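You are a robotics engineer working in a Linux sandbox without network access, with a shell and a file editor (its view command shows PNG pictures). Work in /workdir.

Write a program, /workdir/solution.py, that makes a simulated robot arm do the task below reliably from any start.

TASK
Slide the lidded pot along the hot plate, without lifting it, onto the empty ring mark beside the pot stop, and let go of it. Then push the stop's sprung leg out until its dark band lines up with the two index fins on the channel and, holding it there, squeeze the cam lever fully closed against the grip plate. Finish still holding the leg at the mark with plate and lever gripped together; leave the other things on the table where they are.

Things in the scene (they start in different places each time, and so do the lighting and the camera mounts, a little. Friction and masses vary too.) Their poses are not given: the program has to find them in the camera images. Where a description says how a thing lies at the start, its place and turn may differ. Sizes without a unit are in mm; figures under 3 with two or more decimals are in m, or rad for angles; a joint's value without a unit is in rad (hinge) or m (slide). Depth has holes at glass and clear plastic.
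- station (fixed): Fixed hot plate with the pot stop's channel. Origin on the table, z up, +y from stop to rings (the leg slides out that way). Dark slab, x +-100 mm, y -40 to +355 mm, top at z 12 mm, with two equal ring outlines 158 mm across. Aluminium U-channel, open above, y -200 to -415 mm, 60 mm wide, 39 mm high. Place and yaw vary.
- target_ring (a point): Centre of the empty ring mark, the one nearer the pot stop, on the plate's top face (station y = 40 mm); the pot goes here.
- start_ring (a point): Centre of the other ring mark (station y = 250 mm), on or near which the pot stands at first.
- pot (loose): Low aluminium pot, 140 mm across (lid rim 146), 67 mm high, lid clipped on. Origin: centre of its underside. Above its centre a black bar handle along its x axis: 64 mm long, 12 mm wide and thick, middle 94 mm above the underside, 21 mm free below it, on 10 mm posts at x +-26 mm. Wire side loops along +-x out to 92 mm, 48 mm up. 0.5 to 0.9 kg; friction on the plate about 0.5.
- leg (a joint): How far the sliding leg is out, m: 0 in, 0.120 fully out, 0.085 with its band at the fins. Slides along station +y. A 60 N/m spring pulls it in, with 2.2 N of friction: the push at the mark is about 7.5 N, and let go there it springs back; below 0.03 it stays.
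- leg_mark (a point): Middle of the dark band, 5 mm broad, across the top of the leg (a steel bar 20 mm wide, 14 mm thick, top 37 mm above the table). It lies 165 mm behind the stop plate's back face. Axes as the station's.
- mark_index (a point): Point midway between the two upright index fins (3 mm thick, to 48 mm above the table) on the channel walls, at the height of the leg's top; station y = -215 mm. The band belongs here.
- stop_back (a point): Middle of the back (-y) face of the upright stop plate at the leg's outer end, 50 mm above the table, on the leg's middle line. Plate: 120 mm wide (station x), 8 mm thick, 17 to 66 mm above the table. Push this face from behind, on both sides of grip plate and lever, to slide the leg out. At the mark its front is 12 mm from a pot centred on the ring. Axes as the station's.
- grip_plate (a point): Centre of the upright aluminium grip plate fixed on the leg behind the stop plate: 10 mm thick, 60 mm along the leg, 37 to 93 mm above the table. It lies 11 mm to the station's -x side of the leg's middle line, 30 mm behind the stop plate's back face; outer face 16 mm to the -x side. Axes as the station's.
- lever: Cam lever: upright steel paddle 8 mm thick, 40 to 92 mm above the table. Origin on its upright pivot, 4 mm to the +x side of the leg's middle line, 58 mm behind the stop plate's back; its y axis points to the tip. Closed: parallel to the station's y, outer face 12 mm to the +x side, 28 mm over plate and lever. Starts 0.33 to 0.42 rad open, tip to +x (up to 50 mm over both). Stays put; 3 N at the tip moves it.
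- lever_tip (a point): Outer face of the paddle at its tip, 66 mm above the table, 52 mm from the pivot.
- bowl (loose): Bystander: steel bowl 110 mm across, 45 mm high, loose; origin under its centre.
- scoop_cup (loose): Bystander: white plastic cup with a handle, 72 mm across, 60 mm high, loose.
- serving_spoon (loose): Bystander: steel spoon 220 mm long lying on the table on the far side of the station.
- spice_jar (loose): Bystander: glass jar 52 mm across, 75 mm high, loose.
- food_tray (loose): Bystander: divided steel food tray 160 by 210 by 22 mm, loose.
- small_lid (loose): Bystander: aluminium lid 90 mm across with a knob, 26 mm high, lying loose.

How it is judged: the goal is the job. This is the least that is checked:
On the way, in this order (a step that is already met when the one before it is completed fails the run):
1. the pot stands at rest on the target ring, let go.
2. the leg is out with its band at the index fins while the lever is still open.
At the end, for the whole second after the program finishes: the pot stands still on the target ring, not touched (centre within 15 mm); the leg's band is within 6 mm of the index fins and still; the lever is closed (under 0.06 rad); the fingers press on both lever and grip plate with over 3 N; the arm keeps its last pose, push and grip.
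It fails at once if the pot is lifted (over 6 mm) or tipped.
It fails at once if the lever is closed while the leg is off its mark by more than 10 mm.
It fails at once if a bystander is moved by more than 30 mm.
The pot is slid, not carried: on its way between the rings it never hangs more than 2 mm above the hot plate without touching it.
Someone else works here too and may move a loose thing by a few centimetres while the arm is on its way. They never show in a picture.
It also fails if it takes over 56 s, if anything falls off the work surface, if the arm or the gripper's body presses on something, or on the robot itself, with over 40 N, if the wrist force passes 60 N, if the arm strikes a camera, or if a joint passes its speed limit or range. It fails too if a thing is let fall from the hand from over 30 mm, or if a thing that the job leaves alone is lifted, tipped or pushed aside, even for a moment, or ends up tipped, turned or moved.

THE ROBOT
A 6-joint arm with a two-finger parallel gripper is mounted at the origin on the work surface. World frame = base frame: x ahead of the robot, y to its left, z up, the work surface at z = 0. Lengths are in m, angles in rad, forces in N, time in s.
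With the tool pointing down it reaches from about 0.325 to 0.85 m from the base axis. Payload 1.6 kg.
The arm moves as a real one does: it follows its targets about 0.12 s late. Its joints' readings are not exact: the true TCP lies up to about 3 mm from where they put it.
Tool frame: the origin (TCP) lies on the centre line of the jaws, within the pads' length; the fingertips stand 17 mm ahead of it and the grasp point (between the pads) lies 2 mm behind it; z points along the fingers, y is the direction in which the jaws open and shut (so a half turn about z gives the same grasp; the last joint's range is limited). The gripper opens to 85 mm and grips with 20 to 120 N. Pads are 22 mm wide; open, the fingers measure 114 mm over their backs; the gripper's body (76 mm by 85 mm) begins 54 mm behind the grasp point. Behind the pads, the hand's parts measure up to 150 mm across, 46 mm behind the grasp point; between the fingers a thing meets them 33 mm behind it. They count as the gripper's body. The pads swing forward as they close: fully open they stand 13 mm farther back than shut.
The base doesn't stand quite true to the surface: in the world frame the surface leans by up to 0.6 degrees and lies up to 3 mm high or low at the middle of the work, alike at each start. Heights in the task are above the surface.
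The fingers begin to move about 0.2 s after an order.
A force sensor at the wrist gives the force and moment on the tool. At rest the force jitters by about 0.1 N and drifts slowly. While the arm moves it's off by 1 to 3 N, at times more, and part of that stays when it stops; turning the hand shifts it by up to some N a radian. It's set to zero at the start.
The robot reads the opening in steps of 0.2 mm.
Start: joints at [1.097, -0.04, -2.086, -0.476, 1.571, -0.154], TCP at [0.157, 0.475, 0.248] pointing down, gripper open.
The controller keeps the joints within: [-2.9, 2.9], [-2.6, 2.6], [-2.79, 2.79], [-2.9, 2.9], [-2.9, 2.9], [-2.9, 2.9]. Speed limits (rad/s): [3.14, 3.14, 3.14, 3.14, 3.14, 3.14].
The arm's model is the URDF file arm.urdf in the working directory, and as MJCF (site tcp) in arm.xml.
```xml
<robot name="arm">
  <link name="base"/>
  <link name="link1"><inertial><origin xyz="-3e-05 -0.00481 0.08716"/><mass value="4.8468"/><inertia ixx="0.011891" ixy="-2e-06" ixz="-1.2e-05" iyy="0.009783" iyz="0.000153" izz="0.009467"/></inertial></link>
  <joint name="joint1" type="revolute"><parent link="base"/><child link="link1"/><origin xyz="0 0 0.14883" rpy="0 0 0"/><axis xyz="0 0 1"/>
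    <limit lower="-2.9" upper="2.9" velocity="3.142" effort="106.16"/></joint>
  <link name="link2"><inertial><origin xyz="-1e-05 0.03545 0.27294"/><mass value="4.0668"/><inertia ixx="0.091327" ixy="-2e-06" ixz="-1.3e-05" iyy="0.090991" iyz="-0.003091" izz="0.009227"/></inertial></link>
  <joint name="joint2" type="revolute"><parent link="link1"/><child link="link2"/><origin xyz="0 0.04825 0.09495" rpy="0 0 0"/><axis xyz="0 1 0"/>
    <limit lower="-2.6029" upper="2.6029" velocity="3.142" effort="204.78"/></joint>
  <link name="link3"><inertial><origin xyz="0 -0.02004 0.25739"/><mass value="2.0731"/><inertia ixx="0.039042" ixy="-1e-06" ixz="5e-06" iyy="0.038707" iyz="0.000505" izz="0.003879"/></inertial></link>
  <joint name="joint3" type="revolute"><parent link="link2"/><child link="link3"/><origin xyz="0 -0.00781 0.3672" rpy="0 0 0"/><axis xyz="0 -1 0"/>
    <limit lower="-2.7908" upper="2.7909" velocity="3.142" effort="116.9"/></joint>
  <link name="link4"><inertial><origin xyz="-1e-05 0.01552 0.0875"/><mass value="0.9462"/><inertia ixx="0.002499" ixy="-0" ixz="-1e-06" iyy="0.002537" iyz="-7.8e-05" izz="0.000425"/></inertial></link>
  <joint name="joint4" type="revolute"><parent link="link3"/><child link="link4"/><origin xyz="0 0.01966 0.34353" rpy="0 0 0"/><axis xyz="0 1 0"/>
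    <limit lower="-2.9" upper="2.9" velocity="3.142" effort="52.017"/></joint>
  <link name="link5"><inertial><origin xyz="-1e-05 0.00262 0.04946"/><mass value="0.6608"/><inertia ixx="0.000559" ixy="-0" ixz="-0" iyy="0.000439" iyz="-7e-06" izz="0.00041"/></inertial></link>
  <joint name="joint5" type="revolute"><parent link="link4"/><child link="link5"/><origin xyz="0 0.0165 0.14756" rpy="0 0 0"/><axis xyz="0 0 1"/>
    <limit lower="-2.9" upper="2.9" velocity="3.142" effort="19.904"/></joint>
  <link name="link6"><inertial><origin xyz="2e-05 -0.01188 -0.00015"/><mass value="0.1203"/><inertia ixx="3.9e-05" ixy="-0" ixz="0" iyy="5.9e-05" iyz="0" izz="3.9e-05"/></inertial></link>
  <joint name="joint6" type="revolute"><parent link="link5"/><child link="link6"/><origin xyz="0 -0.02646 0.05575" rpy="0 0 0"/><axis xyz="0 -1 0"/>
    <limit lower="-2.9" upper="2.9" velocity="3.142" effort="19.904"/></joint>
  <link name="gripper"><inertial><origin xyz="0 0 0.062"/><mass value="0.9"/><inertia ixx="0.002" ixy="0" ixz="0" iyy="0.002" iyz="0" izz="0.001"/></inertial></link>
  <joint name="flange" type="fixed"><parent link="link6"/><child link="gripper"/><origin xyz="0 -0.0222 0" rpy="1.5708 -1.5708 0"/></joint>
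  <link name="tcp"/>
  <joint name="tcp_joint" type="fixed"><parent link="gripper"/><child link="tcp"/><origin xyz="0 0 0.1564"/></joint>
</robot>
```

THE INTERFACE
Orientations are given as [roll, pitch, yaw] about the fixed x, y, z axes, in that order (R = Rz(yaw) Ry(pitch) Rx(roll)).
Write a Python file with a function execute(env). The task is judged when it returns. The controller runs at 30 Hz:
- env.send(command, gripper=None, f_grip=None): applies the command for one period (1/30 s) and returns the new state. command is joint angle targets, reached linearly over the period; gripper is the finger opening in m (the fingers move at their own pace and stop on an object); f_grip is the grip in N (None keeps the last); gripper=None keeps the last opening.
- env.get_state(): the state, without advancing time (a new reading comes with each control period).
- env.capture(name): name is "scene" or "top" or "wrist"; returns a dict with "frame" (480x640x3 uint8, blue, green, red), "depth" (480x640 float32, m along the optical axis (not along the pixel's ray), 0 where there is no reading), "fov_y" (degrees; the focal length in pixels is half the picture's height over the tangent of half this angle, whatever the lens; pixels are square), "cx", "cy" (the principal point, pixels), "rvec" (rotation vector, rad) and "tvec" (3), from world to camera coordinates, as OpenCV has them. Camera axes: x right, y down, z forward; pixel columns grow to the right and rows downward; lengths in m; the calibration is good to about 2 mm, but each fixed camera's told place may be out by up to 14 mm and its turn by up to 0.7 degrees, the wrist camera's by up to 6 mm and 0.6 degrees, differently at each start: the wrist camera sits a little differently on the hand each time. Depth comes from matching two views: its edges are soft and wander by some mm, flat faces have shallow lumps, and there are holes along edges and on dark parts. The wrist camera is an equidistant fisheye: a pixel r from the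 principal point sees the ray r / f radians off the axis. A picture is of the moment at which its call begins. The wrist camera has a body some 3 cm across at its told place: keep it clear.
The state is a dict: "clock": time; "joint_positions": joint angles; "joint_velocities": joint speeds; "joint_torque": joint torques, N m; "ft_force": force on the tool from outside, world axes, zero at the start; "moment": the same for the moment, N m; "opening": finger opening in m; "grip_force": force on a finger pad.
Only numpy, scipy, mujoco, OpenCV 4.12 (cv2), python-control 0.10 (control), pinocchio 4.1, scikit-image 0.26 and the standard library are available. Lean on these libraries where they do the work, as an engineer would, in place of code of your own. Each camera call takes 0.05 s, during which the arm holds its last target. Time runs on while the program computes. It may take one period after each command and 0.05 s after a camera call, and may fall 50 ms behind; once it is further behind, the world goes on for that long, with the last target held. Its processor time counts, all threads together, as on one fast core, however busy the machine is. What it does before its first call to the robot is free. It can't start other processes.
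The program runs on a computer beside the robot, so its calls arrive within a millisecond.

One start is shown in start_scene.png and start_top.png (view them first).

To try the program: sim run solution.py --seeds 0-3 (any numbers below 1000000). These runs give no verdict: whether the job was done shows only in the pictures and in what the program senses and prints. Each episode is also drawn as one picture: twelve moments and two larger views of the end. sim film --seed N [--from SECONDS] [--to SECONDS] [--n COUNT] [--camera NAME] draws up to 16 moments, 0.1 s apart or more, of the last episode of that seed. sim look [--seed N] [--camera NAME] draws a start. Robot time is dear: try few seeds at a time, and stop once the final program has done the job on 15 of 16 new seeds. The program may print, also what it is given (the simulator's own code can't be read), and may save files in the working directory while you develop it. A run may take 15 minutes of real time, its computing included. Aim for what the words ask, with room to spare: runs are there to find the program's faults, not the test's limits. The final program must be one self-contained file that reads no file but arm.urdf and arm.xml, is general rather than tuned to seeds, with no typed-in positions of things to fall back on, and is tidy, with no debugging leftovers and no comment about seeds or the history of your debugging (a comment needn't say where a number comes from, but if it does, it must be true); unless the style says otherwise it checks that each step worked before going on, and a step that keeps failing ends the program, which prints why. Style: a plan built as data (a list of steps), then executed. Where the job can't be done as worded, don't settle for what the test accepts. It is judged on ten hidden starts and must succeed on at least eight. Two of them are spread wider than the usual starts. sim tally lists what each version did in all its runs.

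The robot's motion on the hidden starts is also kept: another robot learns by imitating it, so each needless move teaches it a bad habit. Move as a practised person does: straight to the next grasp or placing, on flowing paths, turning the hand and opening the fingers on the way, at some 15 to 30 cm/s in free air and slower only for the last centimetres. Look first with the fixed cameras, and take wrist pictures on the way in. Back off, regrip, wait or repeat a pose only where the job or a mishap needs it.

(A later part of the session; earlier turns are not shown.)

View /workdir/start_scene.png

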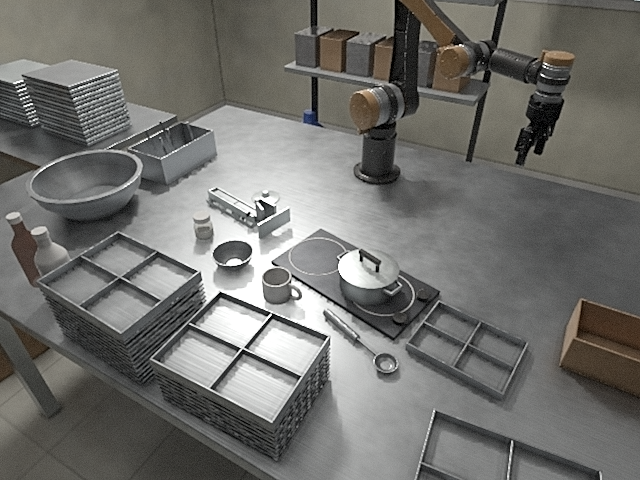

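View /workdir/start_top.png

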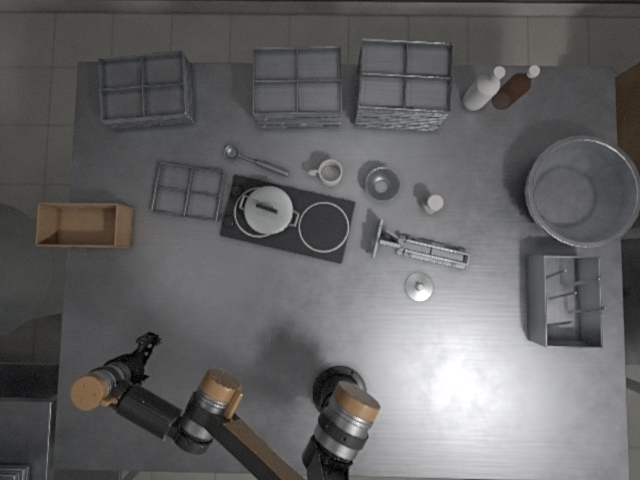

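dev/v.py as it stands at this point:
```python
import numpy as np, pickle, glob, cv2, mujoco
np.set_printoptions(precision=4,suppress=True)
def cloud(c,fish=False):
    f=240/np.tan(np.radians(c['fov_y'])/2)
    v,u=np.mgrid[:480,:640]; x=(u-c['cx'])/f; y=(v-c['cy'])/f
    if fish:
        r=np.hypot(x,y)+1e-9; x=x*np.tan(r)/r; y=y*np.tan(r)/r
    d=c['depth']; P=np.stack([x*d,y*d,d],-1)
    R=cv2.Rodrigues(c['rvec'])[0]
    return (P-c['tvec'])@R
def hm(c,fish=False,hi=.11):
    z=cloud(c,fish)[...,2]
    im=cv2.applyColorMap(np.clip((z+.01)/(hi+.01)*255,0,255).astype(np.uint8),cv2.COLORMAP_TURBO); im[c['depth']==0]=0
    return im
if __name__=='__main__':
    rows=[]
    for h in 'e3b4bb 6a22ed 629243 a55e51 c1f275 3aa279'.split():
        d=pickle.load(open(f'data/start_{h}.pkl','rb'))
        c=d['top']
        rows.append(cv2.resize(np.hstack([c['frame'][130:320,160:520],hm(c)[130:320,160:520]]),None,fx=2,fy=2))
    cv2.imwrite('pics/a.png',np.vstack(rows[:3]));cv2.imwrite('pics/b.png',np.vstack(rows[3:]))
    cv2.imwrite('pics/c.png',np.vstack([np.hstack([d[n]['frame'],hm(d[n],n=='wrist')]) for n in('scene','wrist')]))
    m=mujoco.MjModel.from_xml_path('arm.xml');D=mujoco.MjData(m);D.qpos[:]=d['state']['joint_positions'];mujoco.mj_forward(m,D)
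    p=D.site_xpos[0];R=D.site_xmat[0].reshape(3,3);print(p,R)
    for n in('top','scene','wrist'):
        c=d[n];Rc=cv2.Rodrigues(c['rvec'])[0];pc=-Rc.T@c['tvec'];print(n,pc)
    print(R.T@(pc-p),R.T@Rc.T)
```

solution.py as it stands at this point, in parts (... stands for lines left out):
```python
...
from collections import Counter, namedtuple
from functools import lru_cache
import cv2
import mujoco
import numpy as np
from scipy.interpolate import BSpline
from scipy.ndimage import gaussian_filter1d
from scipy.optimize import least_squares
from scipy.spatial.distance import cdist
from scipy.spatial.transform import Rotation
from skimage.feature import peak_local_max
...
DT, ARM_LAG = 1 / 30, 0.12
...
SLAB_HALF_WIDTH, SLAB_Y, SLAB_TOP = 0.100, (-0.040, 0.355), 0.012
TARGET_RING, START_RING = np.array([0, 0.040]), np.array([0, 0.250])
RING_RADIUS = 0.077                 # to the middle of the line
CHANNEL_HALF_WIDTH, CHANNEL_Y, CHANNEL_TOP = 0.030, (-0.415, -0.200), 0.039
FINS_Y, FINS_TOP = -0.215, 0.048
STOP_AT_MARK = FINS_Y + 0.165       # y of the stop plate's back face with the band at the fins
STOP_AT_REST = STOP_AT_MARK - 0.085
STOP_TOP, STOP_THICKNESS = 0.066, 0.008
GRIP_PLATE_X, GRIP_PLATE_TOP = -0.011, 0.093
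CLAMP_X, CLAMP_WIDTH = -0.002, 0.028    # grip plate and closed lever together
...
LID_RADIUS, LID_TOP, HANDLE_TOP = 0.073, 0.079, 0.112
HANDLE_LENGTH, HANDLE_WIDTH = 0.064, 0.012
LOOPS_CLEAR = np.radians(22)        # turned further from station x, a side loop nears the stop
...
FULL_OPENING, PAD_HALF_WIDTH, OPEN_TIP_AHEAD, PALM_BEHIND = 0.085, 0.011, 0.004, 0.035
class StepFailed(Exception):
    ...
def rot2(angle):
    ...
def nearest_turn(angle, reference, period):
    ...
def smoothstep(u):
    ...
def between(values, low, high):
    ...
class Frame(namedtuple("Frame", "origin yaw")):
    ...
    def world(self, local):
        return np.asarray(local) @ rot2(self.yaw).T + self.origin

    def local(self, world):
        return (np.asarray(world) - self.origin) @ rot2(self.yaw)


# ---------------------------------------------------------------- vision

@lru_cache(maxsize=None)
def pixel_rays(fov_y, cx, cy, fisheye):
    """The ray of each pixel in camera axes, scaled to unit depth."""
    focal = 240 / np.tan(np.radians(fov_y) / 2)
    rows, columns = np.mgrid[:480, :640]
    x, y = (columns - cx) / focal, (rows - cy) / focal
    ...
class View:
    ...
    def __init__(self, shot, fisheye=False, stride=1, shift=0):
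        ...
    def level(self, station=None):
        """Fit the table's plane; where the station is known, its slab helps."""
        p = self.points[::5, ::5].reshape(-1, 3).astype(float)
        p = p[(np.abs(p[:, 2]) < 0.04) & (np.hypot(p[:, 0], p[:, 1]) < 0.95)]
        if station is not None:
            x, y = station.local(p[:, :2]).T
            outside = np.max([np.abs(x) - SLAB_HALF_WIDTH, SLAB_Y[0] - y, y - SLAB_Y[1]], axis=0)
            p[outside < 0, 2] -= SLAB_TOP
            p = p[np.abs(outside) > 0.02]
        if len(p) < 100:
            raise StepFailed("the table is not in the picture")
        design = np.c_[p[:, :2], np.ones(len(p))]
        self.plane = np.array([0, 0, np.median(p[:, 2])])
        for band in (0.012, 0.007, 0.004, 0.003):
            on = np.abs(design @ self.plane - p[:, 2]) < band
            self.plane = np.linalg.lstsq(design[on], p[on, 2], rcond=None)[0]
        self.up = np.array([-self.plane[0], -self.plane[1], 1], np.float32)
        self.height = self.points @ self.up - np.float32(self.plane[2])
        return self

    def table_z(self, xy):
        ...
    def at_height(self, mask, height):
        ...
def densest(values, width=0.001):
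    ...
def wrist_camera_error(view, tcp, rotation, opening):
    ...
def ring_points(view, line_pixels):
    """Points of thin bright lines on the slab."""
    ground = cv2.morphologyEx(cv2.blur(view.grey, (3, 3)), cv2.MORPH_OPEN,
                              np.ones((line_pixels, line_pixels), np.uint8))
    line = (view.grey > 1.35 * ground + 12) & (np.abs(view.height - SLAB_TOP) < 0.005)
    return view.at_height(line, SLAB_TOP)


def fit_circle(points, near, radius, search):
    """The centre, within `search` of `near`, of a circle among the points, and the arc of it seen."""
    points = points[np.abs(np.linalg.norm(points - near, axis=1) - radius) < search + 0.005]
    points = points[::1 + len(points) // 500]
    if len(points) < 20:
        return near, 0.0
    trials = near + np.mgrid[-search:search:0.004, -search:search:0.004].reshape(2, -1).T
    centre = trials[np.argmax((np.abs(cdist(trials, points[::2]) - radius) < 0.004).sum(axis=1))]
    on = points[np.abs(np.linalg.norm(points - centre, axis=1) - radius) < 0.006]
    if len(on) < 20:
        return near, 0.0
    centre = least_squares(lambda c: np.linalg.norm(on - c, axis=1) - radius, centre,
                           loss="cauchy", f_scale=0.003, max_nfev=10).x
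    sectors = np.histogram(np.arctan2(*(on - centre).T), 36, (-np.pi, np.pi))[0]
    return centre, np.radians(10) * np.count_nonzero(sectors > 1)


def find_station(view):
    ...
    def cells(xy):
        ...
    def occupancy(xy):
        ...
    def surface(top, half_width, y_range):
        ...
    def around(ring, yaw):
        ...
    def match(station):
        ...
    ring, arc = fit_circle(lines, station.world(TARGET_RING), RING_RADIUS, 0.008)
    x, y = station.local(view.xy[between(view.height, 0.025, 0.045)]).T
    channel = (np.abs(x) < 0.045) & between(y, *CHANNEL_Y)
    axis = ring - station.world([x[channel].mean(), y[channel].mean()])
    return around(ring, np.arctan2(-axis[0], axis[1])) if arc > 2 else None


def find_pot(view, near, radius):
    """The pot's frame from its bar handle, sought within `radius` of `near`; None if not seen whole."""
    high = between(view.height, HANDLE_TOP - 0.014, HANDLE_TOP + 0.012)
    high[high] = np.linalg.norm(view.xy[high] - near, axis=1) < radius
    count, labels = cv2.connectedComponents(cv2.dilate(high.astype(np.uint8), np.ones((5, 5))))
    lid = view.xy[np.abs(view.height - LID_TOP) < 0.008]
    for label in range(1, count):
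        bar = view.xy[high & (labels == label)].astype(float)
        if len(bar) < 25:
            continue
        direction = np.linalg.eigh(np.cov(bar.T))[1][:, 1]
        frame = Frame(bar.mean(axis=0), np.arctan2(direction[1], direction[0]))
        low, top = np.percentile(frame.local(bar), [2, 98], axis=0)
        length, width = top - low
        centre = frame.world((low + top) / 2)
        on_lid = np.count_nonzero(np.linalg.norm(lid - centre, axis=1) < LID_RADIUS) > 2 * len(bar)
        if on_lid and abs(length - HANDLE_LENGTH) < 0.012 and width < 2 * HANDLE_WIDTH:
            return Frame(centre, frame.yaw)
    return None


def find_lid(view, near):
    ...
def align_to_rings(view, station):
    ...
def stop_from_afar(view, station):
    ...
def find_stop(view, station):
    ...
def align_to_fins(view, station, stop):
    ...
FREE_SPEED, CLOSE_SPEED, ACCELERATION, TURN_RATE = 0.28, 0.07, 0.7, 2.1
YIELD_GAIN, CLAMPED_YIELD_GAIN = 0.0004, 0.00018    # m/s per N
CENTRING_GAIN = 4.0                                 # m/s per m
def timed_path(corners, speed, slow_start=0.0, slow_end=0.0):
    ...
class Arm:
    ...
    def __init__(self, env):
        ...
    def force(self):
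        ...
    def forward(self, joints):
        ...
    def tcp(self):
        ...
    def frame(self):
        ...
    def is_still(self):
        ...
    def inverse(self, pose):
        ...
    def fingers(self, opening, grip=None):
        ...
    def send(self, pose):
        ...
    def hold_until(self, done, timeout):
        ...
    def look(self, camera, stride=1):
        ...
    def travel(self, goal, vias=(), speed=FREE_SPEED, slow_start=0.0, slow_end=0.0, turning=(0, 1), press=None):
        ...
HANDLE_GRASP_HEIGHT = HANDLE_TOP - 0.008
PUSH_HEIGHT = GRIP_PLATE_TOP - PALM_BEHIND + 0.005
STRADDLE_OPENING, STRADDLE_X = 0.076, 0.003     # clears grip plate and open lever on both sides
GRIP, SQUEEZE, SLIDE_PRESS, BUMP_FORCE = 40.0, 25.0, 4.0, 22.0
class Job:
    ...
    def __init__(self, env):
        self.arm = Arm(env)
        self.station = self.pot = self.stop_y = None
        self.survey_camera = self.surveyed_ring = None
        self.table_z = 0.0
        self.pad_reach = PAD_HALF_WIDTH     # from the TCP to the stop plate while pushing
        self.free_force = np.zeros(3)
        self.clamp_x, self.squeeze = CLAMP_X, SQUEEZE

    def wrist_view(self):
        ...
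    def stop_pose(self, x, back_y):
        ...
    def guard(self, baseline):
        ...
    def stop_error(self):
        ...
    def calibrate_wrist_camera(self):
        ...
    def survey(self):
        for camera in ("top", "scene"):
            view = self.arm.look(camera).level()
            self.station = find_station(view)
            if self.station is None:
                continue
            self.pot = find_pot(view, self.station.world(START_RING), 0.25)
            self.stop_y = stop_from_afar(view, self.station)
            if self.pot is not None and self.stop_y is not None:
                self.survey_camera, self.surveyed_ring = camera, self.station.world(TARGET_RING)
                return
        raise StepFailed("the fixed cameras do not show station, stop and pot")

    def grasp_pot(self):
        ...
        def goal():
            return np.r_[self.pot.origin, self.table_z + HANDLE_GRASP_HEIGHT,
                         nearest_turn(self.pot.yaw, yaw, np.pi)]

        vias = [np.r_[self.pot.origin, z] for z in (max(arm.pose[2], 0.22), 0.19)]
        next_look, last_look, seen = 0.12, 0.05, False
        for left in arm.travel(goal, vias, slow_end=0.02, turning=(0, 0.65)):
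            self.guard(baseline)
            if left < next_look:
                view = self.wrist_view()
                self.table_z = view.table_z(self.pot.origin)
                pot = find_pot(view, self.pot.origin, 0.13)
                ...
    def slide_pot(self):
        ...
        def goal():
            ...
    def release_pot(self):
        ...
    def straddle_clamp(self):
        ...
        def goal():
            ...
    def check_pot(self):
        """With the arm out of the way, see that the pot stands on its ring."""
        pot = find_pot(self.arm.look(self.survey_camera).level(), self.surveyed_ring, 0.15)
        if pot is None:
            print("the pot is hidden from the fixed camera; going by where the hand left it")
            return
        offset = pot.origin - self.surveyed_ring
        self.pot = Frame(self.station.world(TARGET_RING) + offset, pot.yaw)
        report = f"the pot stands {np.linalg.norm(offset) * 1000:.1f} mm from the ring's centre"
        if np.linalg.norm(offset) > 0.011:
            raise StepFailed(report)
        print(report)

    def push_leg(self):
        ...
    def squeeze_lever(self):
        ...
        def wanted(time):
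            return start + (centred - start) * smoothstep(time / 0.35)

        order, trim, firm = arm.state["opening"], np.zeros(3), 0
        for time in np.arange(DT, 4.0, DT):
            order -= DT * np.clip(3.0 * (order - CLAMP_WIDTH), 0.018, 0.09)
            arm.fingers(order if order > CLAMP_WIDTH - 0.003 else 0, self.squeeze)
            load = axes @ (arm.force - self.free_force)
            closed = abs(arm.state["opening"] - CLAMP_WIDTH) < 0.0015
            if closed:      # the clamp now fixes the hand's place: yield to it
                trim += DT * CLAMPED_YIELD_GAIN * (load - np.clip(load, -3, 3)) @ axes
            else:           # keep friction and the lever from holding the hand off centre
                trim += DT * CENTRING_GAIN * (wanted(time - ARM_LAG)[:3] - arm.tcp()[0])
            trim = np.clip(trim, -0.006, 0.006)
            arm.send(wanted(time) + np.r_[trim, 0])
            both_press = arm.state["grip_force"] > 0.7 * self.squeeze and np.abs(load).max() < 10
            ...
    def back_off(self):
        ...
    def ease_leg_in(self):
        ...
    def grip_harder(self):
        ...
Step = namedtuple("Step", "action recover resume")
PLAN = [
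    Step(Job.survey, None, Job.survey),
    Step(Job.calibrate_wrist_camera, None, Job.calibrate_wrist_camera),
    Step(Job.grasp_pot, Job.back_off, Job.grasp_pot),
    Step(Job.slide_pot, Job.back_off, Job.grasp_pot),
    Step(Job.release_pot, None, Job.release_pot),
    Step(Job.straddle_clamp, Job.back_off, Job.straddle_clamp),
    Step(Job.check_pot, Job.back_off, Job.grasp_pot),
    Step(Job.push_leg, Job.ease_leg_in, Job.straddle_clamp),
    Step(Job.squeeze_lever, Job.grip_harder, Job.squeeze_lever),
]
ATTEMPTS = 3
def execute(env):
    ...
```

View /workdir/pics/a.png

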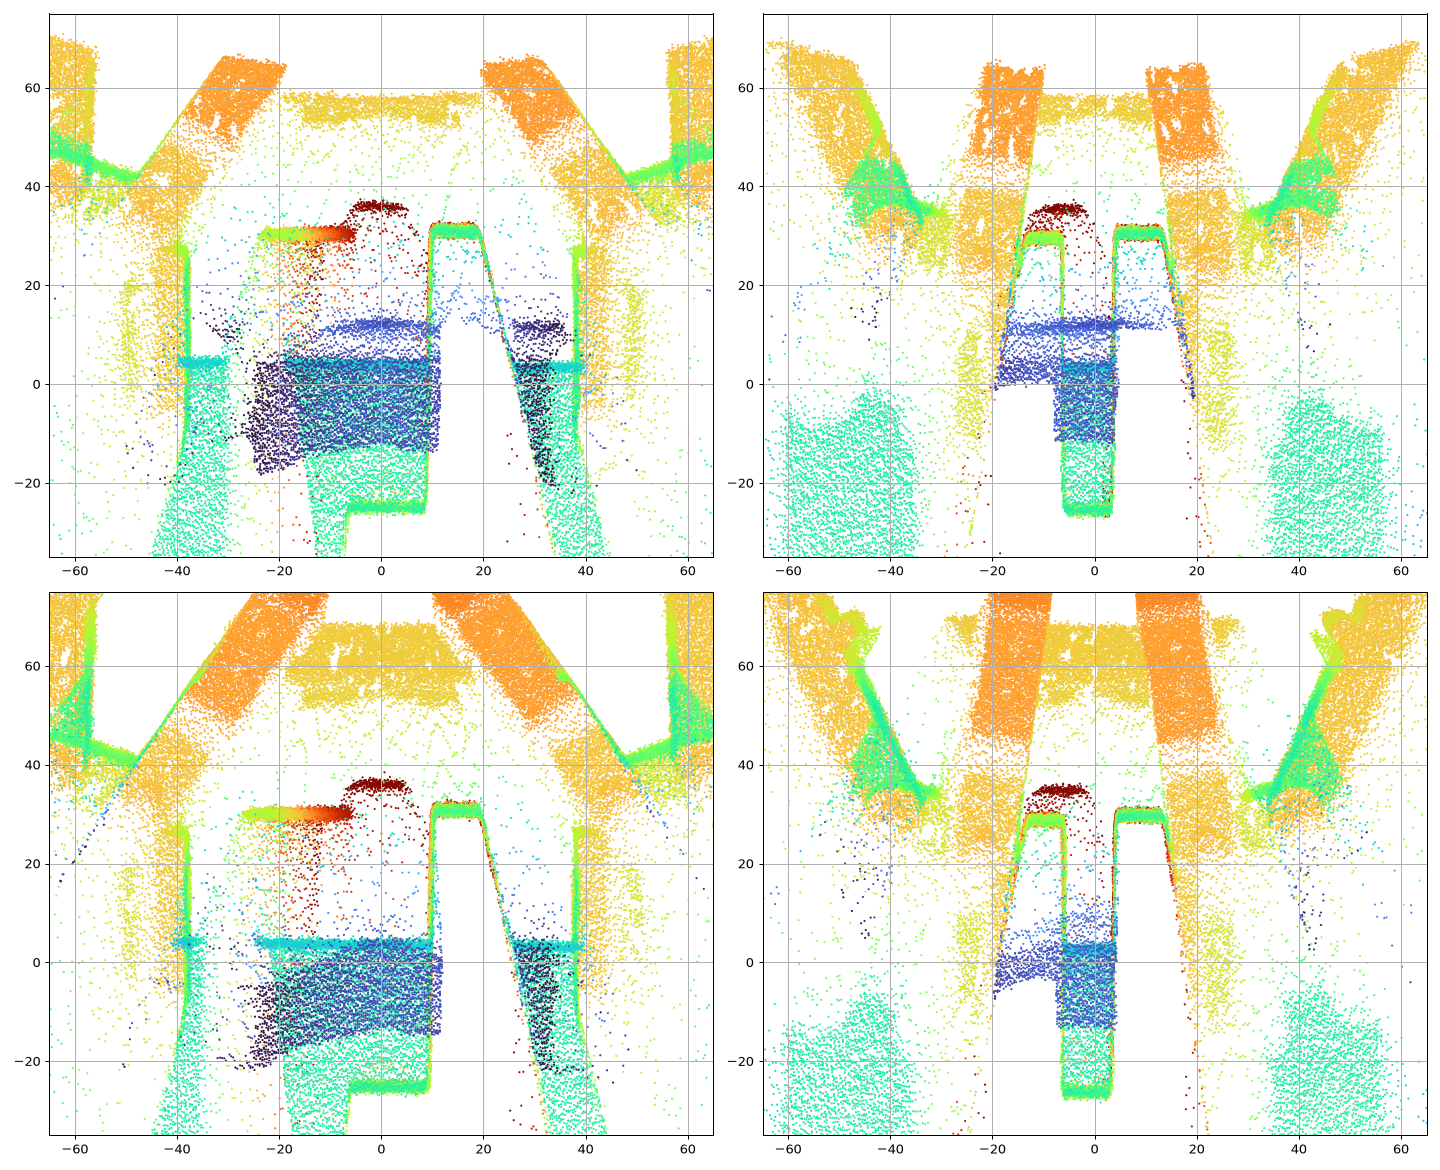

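```bash
cd /workdir; python3 - <<'E'
import re
s=open('solution.py').read()
a='np.abs(load).max() < 10';assert a in s
s=s.replace(a,'np.linalg.norm(load) < 16')
open('solution.py','w').write(s)
for n in set(re.findall(r'\b[A-Z][A-Z_]{2,}\b',s))|set(re.findall(r'def (\w+)',s)):
    if len(re.findall(r'\b'+n+r'\b',s))<2: print('unused',n)
E
sim run solution.py --seeds 100-107
```

```text
unused MORPH_CLOSE
seed 100: ran (11.81 s, 0.06 s of it while the program computed)
  peaks (forces smoothed over 0.04 s; joint_speed as a share of its limit): {'wrist_N': 26.53, 'joint_speed': 0.53}
  printed:
    the pot stands 2.1 mm from the ring's centre
    the fingers hold 27.6 mm with 27 N (side load -3 N); the band is +0.4 mm from the fins
    done: holding the leg at its mark with the lever closed
seed 101: ran (11.32 s)
  peaks (forces smoothed over 0.04 s; joint_speed as a share of its limit): {'wrist_N': 20.71, 'joint_speed': 0.54}
  printed:
    the pot stands 1.7 mm from the ring's centre
    the fingers hold 27.4 mm with 28 N (side load +8 N); the band is +0.8 mm from the fins
    done: holding the leg at its mark with the lever closed
seed 102: ran (7.27 s)
  peaks (forces smoothed over 0.04 s; joint_speed as a share of its limit): {'wrist_N': 2.39, 'joint_speed': 0.32}
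  printed:
    grasp_pot failed: the wrist camera does not see the pot's handle
    grasp_pot failed: the wrist camera does not see the pot's handle
    grasp_pot failed: the wrist camera does not see the pot's handle
    giving up: grasp_pot failed 3 times
seed 103: ran (11.33 s, 0.05 s of it while the program computed)
  peaks (forces smoothed over 0.04 s; joint_speed as a share of its limit): {'wrist_N': 12.75, 'joint_speed': 0.56}
  printed:
    the pot stands 2.3 mm from the ring's centre
    the fingers hold 27.4 mm with 26 N (side load +6 N); the band is +0.2 mm from the fins
    done: holding the leg at its mark with the lever closed
seed 104: ran (11.67 s, 0.05 s of it while the program computed)
  peaks (forces smoothed over 0.04 s; joint_speed as a share of its limit): {'wrist_N': 18.34, 'joint_speed': 0.5}
  printed:
    the pot stands 1.1 mm from the ring's centre
    the fingers hold 27.6 mm with 24 N (side load +12 N); the band is -0.1 mm from the fins
    done: holding the leg at its mark with the lever closed
seed 105: ran (11.02 s)
  peaks (forces smoothed over 0.04 s; joint_speed as a share of its limit): {'wrist_N': 18.92, 'joint_speed': 0.51}
  printed:
    the pot stands 5.4 mm from the ring's centre
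    the fingers hold 27.4 mm with 26 N (side load +8 N); the band is +0.2 mm from the fins
    done: holding the leg at its mark with the lever closed
seed 106: ran (11.12 s, 0.07 s of it while the program computed)
  peaks (forces smoothed over 0.04 s; joint_speed as a share of its limit): {'wrist_N': 11.19, 'joint_speed': 0.36}
  printed:
    the pot stands 0.9 mm from the ring's centre
    the fingers hold 27.6 mm with 25 N (side load -1 N); the band is +0.2 mm from the fins
    done: holding the leg at its mark with the lever closed
seed 107: ran (11.15 s)
  peaks (forces smoothed over 0.04 s; joint_speed as a share of its limit): {'wrist_N': 18.84, 'joint_speed': 0.5}
  printed:
    the pot stands 3.1 mm from the ring's centre
    the fingers hold 27.4 mm with 26 N (side load +9 N); the band is -0.1 mm from the fins
    done: holding the leg at its mark with the lever closed
seed 100 drawn, picture: /workdir/pics/film_30_100.png
seed 101 drawn, picture: /workdir/pics/film_30_101.png
seed 102 drawn, picture: /workdir/pics/film_30_102.png
seed 103 drawn, picture: /workdir/pics/film_30_103.png
seed 104 drawn, picture: /workdir/pics/film_30_104.png
seed 105 drawn, picture: /workdir/pics/film_30_105.png
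seed 106 drawn, picture: /workdir/pics/film_30_106.png
seed 107 drawn, picture: /workdir/pics/film_30_107.png
8 run
```

```bash
cd /workdir; cat solution.py dev/wrap.py > dev/run.py; sim run dev/run.py --seeds 102 | tee dev/out; cat > dev/w.py <<'E'
from v import *
import sys
d=pickle.load(open(f'data/run_{sys.argv[1]}.pkl','rb'))
S=[d['shots'][i] for i in (0,2,3)]
cv2.imwrite('pics/a.png',np.vstack([np.hstack([s[1]['frame'],hm(s[1],s[0]=='wrist',.14)]) for s in S]))
E
python3 dev/w.py $(awk '/ log /{print $2}' dev/out)
```

View /workdir/pics/a.png

```text
seed 102: ran (7.93 s)
  peaks (forces smoothed over 0.04 s; joint_speed as a share of its limit): {'wrist_N': 2.39, 'joint_speed': 0.32}
  printed:
      . find_station Frame(origin=([ 0.5621, -0.0678]), yaw=(-0.10267059914614728))
      . find_pot Frame(origin=([0.835 , 0.2025]), yaw=(1.6744175739039118))
      . stop_from_afar -0.10776925700431
      . wrist_camera_error [ 0.0021 -0.0006  0.002 ]
      . find_pot None
      . find_lid None
      . align_to_rings Frame(origin=([ 0.5526, -0.0805]), yaw=(-0.10267059914614728))
      . find_pot None
      . find_lid None
    grasp_pot failed: the wrist camera does not see the pot's handle
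      . find_pot None
      . find_lid None
      . align_to_rings Frame(origin=([ 0.5534, -0.0812]), yaw=(-0.10267059914614728))
      . find_pot None
      . find_lid None
    grasp_pot failed: the wrist camera does not see the pot's handle
      . find_pot None
      . find_lid None
      . align_to_rings Frame(origin=([ 0.5532, -0.081 ]), yaw=(-0.10267059914614728))
      . find_pot None
      . find_lid None
    grasp_pot failed: the wrist camera does not see the pot's handle
    giving up: grasp_pot failed 3 times
    log 4812
seed 102 drawn, picture: /workdir/pics/film_31_102.png
1 run
```

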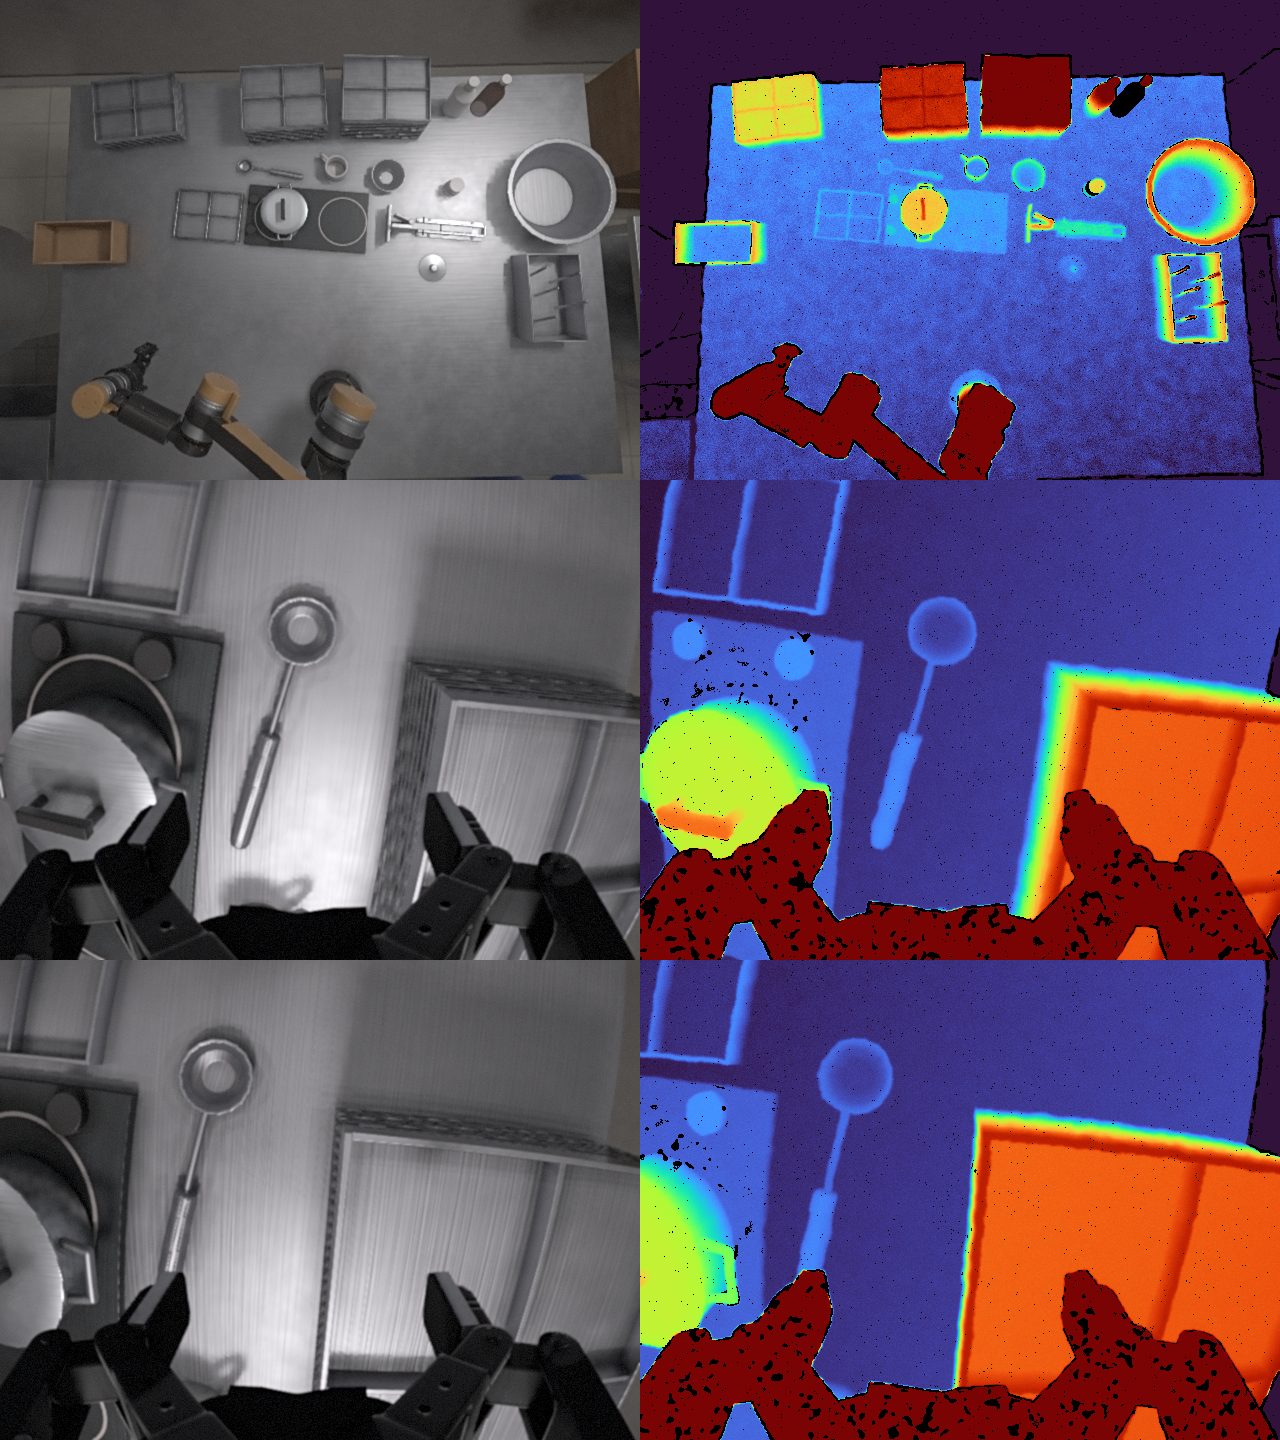

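```bash
cd /workdir; python3 - <<'E'
s=open('solution.py').read()
def R(a,b):
    global s
    assert s.count(a)==1,a
    s=s.replace(a,b)
R('''# ---------------------------------------------------------------- vision
''','''def beyond_slab(station, xy):
    """How far points lie outside the slab's outline; negative inside."""
    x, y = station.local(xy).T
    return np.max([np.abs(x) - SLAB_HALF_WIDTH, SLAB_Y[0] - y, y - SLAB_Y[1]], axis=0)


# ---------------------------------------------------------------- vision
''')
R('''            x, y = station.local(p[:, :2]).T
            outside = np.max([np.abs(x) - SLAB_HALF_WIDTH, SLAB_Y[0] - y, y - SLAB_Y[1]], axis=0)
''','''            outside = beyond_slab(station, p[:, :2])
''')
R('''def find_pot(view, near, radius):
    """The pot's frame from its bar handle, sought within `radius` of `near`; None if not seen whole."""''','''def find_pot(view, station):
    """The pot's frame from its handle: a bar over the slab with lid around it. None if not seen whole."""''')
R("np.linalg.norm(view.xy[high] - near, axis=1) < radius","beyond_slab(station, view.xy[high]) < 0.03")
R('''        on_lid = np.count_nonzero(np.linalg.norm(lid - centre, axis=1) < LID_RADIUS) > 2 * len(bar)
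''','''        around = lid[between(np.linalg.norm(lid - centre, axis=1), 0.02, LID_RADIUS)]
        on_lid = beyond_slab(station, centre) < 0 and arc_covered(around, centre) > 1.3 * np.pi
''')
R('''    sectors = np.histogram(np.arctan2(*(on - centre).T), 36, (-np.pi, np.pi))[0]
    return centre, np.radians(10) * np.count_nonzero(sectors > 1)
''','''    return centre, arc_covered(on, centre)
''')
R('''def fit_circle(''','''def arc_covered(points, centre):
    """The angle about `centre` over which there are points."""
    sectors = np.histogram(np.arctan2(*(points - centre).T), 36, (-np.pi, np.pi))[0]
    return np.radians(10) * np.count_nonzero(sectors > 1)


def fit_circle(''')
R("find_pot(view, self.station.world(START_RING), 0.25)","find_pot(view, self.station)")
R("find_pot(view, self.pot.origin, 0.13)","find_pot(view, self.station)")
R("self.surveyed_ring = camera, self.station.world(TARGET_RING)","self.surveyed_station = camera, self.station")
R("self.surveyed_ring = None","self.surveyed_station = None")
R('''        pot = find_pot(self.arm.look(self.survey_camera).level(), self.surveyed_ring, 0.15)
''','''        view = self.arm.look(self.survey_camera).level()
        pot = find_pot(view, self.surveyed_station)
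''')
R('''        offset = pot.origin - self.surveyed_ring
''','''        centre = find_lid(view, pot.origin)
        offset = (pot.origin if centre is None else centre) - self.surveyed_station.world(TARGET_RING)
''')
open('solution.py','w').write(s)
E
cat > dev/t4.py <<'E'
import sys;sys.path.insert(0,'.')
from v import *
from solution import *
np.set_printoptions(precision=1)
m=mujoco.MjModel.from_xml_path('arm.xml');D=mujoco.MjData(m)
for f in sorted(glob.glob('data/run_*')):
  d=pickle.load(open(f,'rb'));S=d['shots'];v=View(S[0][1]).level();st=find_station(v)
  out=[st.local(find_pot(v,st).origin)*1e3]
  for j,s in enumerate(S[1:4]):
    D.qpos[:]=s[2]['joint_positions'];mujoco.mj_forward(m,D);R=D.site_xmat[0].reshape(3,3);p=D.site_xpos[0]
    if j==0: e=wrist_camera_error(View(s[1],True),p,R,.0854);continue
    out.append(find_pot(View(s[1],True,2,-R@e).level(st),st) is not None)
  v=View([s for s in S if s[0]=='top'][-1][1]).level();p=find_pot(v,st)
  print(f,*out,'handle',(st.local(p.origin)-TARGET_RING)*1e3,'lid',(st.local(find_lid(v,p.origin))-TARGET_RING)*1e3)
for f in glob.glob('data/start_*'):
  v=View(pickle.load(open(f,'rb'))['scene']).level();st=find_station(v);print(find_pot(v,st) is not None,stop_from_afar(v,st))
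E
python3 dev/t4.py
```

```text
data/run_2288.pkl [ 14.1 247. ] True True handle [-1.3  1.9] lid [-8.9  3.8]
data/run_3070.pkl [  3.2 274.2] True True handle [-0.6 -3.2] lid [3.8 3.7]
data/run_4242.pkl [ -6.3 240.8] True True handle [-3.5  0.1] lid [ 5.1 -1.8]
data/run_4265.pkl [ -9.3 166.6] True True handle [-2.   0.8] lid [-7.3 -5. ]
data/run_4465.pkl [-15.5 240.7] True True handle [0.3 1.1] lid [7.9 1.4]
data/run_4812.pkl [  7.6 225.4] True False handle [  7.6 185.4] lid [ 11.8 181.8]
data/run_4942.pkl [-21.2 239.7] True True handle [-0.1  0.2] lid [-11.    1.8]
data/run_5510.pkl [-11.5 187.8] False True handle [-1.3  3.8] lid [-6.3 -3.9]
data/run_7004.pkl [ -5.7 242. ] True True handle [1.6 1. ] lid [ 3.4 -7.2]
True -0.1252528814855687
True -0.11758605463597042
True -0.11966580156224943
True -0.1290123575567865
True -0.11241889141413822
True -0.10639278740797699
```

```bash
cd /workdir; python3 - <<'E'
s=open('solution.py').read()
a='''        centre = find_lid(view, pot.origin)
        offset = (pot.origin if centre is None else centre) - self'''
assert a in s
s=s.replace(a,"        offset = pot.origin - self")
open('solution.py','w').write(s)
E
sim run solution.py --seeds 102 | grep -v drawn; sim run solution.py --seeds 200-207 | grep -v printed
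```

```text
seed 102: ran (11.28 s)
  peaks (forces smoothed over 0.04 s; joint_speed as a share of its limit): {'wrist_N': 21.43, 'joint_speed': 0.52}
  printed:
    the pot stands 1.9 mm from the ring's centre
    the fingers hold 27.4 mm with 28 N (side load +9 N); the band is +0.8 mm from the fins
    done: holding the leg at its mark with the lever closed
1 run
seed 200: ran (11.44 s, 0.06 s of it while the program computed)
  peaks (forces smoothed over 0.04 s; joint_speed as a share of its limit): {'wrist_N': 18.89, 'joint_speed': 0.51}
    the pot stands 2.5 mm from the ring's centre
    the fingers hold 27.4 mm with 25 N (side load +12 N); the band is +0.7 mm from the fins
    done: holding the leg at its mark with the lever closed
seed 201: ran (11.02 s, 0.07 s of it while the program computed)
  peaks (forces smoothed over 0.04 s; joint_speed as a share of its limit): {'wrist_N': 20.61, 'joint_speed': 0.53}
    the pot stands 1.2 mm from the ring's centre
    the fingers hold 27.6 mm with 26 N (side load -0 N); the band is +0.2 mm from the fins
    done: holding the leg at its mark with the lever closed
seed 202: ran (10.87 s, 0.05 s of it while the program computed)
  peaks (forces smoothed over 0.04 s; joint_speed as a share of its limit): {'wrist_N': 18.49, 'joint_speed': 0.52}
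    the pot stands 1.3 mm from the ring's centre
    the fingers hold 27.4 mm with 25 N (side load +10 N); the band is -0.1 mm from the fins
    done: holding the leg at its mark with the lever closed
seed 203: ran (10.91 s, 0.06 s of it while the program computed)
  peaks (forces smoothed over 0.04 s; joint_speed as a share of its limit): {'wrist_N': 14.41, 'joint_speed': 0.44}
    the pot stands 2.8 mm from the ring's centre
    the fingers hold 27.6 mm with 26 N (side load -5 N); the band is -0.2 mm from the fins
    done: holding the leg at its mark with the lever closed
seed 204: ran (10.77 s, 0.05 s of it while the program computed)
  peaks (forces smoothed over 0.04 s; joint_speed as a share of its limit): {'wrist_N': 13.81, 'joint_speed': 0.49}
    the pot stands 1.6 mm from the ring's centre
    the fingers hold 27.6 mm with 26 N (side load +4 N); the band is +0.3 mm from the fins
    done: holding the leg at its mark with the lever closed
seed 205: ran (11.5 s, 0.05 s of it while the program computed)
  peaks (forces smoothed over 0.04 s; joint_speed as a share of its limit): {'wrist_N': 19.4, 'joint_speed': 0.48}
    the pot stands 3.6 mm from the ring's centre
    the fingers hold 27.6 mm with 26 N (side load -2 N); the band is +0.1 mm from the fins
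    done: holding the leg at its mark with the lever closed
seed 206: ran (11.23 s, 0.05 s of it while the program computed)
  peaks (forces smoothed over 0.04 s; joint_speed as a share of its limit): {'wrist_N': 18.5, 'joint_speed': 0.51}
    the pot stands 0.6 mm from the ring's centre
    the fingers hold 27.4 mm with 27 N (side load +9 N); the band is +0.8 mm from the fins
    done: holding the leg at its mark with the lever closed
seed 207: ran (11.42 s)
  peaks (forces smoothed over 0.04 s; joint_speed as a share of its limit): {'wrist_N': 12.59, 'joint_speed': 0.54}
    the pot stands 1.0 mm from the ring's centre
    the fingers hold 27.6 mm with 25 N (side load -3 N); the band is -0.4 mm from the fins
    done: holding the leg at its mark with the lever closed
seed 200 drawn, picture: /workdir/pics/film_40_200.png
seed 201 drawn, picture: /workdir/pics/film_40_201.png
seed 202 drawn, picture: /workdir/pics/film_40_202.png
seed 203 drawn, picture: /workdir/pics/film_40_203.png
seed 204 drawn, picture: /workdir/pics/film_40_204.png
seed 205 drawn, picture: /workdir/pics/film_40_205.png
seed 206 drawn, picture: /workdir/pics/film_40_206.png
seed 207 drawn, picture: /workdir/pics/film_40_207.png
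8 run
```

```bash
cd /workdir; sim run solution.py --seeds 208-215 | grep -v printed; sim tally
```

View /workdir/pics/film_40_205.png

```text
seed 208: ran (11.43 s, 0.05 s of it while the program computed)
  peaks (forces smoothed over 0.04 s; joint_speed as a share of its limit): {'wrist_N': 33.43, 'joint_speed': 0.51}
    the pot stands 1.0 mm from the ring's centre
    the fingers hold 27.4 mm with 28 N (side load +2 N); the band is -0.3 mm from the fins
    done: holding the leg at its mark with the lever closed
seed 209: ran (11.53 s, 0.05 s of it while the program computed)
  peaks (forces smoothed over 0.04 s; joint_speed as a share of its limit): {'wrist_N': 14.06, 'joint_speed': 0.5}
    the pot stands 2.0 mm from the ring's centre
    the fingers hold 27.4 mm with 25 N (side load +8 N); the band is +0.1 mm from the fins
    done: holding the leg at its mark with the lever closed
seed 210: ran (10.8 s, 0.08 s of it while the program computed)
  peaks (forces smoothed over 0.04 s; joint_speed as a share of its limit): {'wrist_N': 18.57, 'joint_speed': 0.44}
    the pot stands 0.9 mm from the ring's centre
    the fingers hold 27.4 mm with 25 N (side load +6 N); the band is +0.1 mm from the fins
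    done: holding the leg at its mark with the lever closed
seed 211: ran (10.92 s)
  peaks (forces smoothed over 0.04 s; joint_speed as a share of its limit): {'wrist_N': 14.87, 'joint_speed': 0.46}
    the pot stands 1.2 mm from the ring's centre
    the fingers hold 27.6 mm with 24 N (side load -6 N); the band is +0.1 mm from the fins
    done: holding the leg at its mark with the lever closed
seed 212: ran (10.98 s)
  peaks (forces smoothed over 0.04 s; joint_speed as a share of its limit): {'wrist_N': 19.01, 'joint_speed': 0.55}
    the pot stands 4.2 mm from the ring's centre
    the fingers hold 27.4 mm with 26 N (side load +9 N); the band is +0.2 mm from the fins
    done: holding the leg at its mark with the lever closed
seed 213: ran (11.08 s)
  peaks (forces smoothed over 0.04 s; joint_speed as a share of its limit): {'wrist_N': 39.03, 'joint_speed': 0.5}
    the pot stands 0.3 mm from the ring's centre
    the fingers hold 27.6 mm with 28 N (side load -2 N); the band is -0.1 mm from the fins
    done: holding the leg at its mark with the lever closed
seed 214: ran (11.1 s, 0.05 s of it while the program computed)
  peaks (forces smoothed over 0.04 s; joint_speed as a share of its limit): {'wrist_N': 12.23, 'joint_speed': 0.53}
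    the pot stands 1.1 mm from the ring's centre
    the fingers hold 27.4 mm with 26 N (side load +4 N); the band is -0.2 mm from the fins
    done: holding the leg at its mark with the lever closed
seed 215: ran (11.51 s, 0.06 s of it while the program computed)
  peaks (forces smoothed over 0.04 s; joint_speed as a share of its limit): {'wrist_N': 20.5, 'joint_speed': 0.56}
    the pot stands 2.3 mm from the ring's centre
    the fingers hold 27.4 mm with 25 N (side load +8 N); the band is -0.1 mm from the fins
    done: holding the leg at its mark with the lever closed
seed 208 drawn, picture: /workdir/pics/film_48_208.png
seed 209 drawn, picture: /workdir/pics/film_48_209.png
seed 210 drawn, picture: /workdir/pics/film_48_210.png
seed 211 drawn, picture: /workdir/pics/film_48_211.png
seed 212 drawn, picture: /workdir/pics/film_48_212.png
seed 213 drawn, picture: /workdir/pics/film_48_213.png
seed 214 drawn, picture: /workdir/pics/film_48_214.png
seed 215 drawn, picture: /workdir/pics/film_48_215.png
8 run
version 1, dev/grab.py: 6 runs, on seeds 0-5; peak wrist force 0 N, highest fall 0 mm, largest shift of a thing to be left alone 0 mm
version 2, dev/run.py: 3 runs, on seeds 0-2; peak wrist force 8 N, highest fall 0 mm, largest shift of a thing to be left alone 0 mm
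version 3, dev/run.py: 3 runs, on seeds 0-2; peak wrist force 64 N, highest fall 0 mm, largest shift of a thing to be left alone 0 mm
version 4, dev/run.py: 3 runs, on seeds 0-2; peak wrist force 34 N, highest fall 0 mm, largest shift of a thing to be left alone 0 mm
version 5, dev/run.py: 5 runs, on seeds 0-1,3-5; peak wrist force 31 N, highest fall 0 mm, largest shift of a thing to be left alone 0 mm
version 6, dev/run.py: 2 runs, on seeds 6-7; peak wrist force 21 N, highest fall 0 mm, largest shift of a thing to be left alone 0 mm
version 7, solution.py: 8 runs, on seeds 100-107; peak wrist force 26 N, highest fall 0 mm, largest shift of a thing to be left alone 0 mm
version 8, dev/run.py: 1 runs, on seeds 102; peak wrist force 2 N, highest fall 0 mm, largest shift of a thing to be left alone 0 mm
version 9, solution.py as it stands: 17 runs, on seeds 102,200-215; peak wrist force 39 N, highest fall 0 mm, largest shift of a thing to be left alone 0 mm
```

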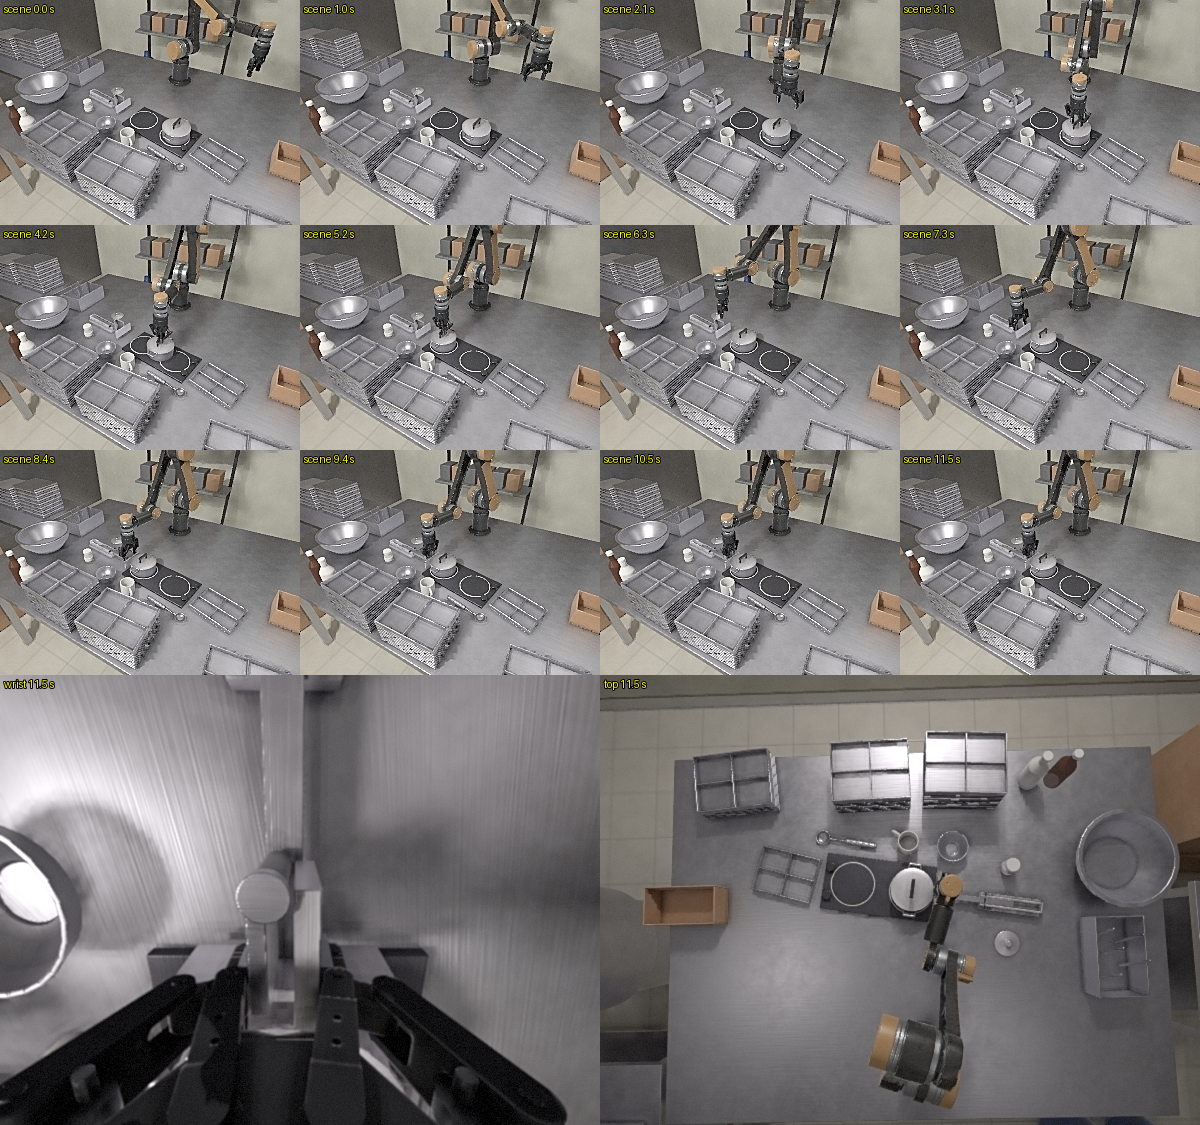

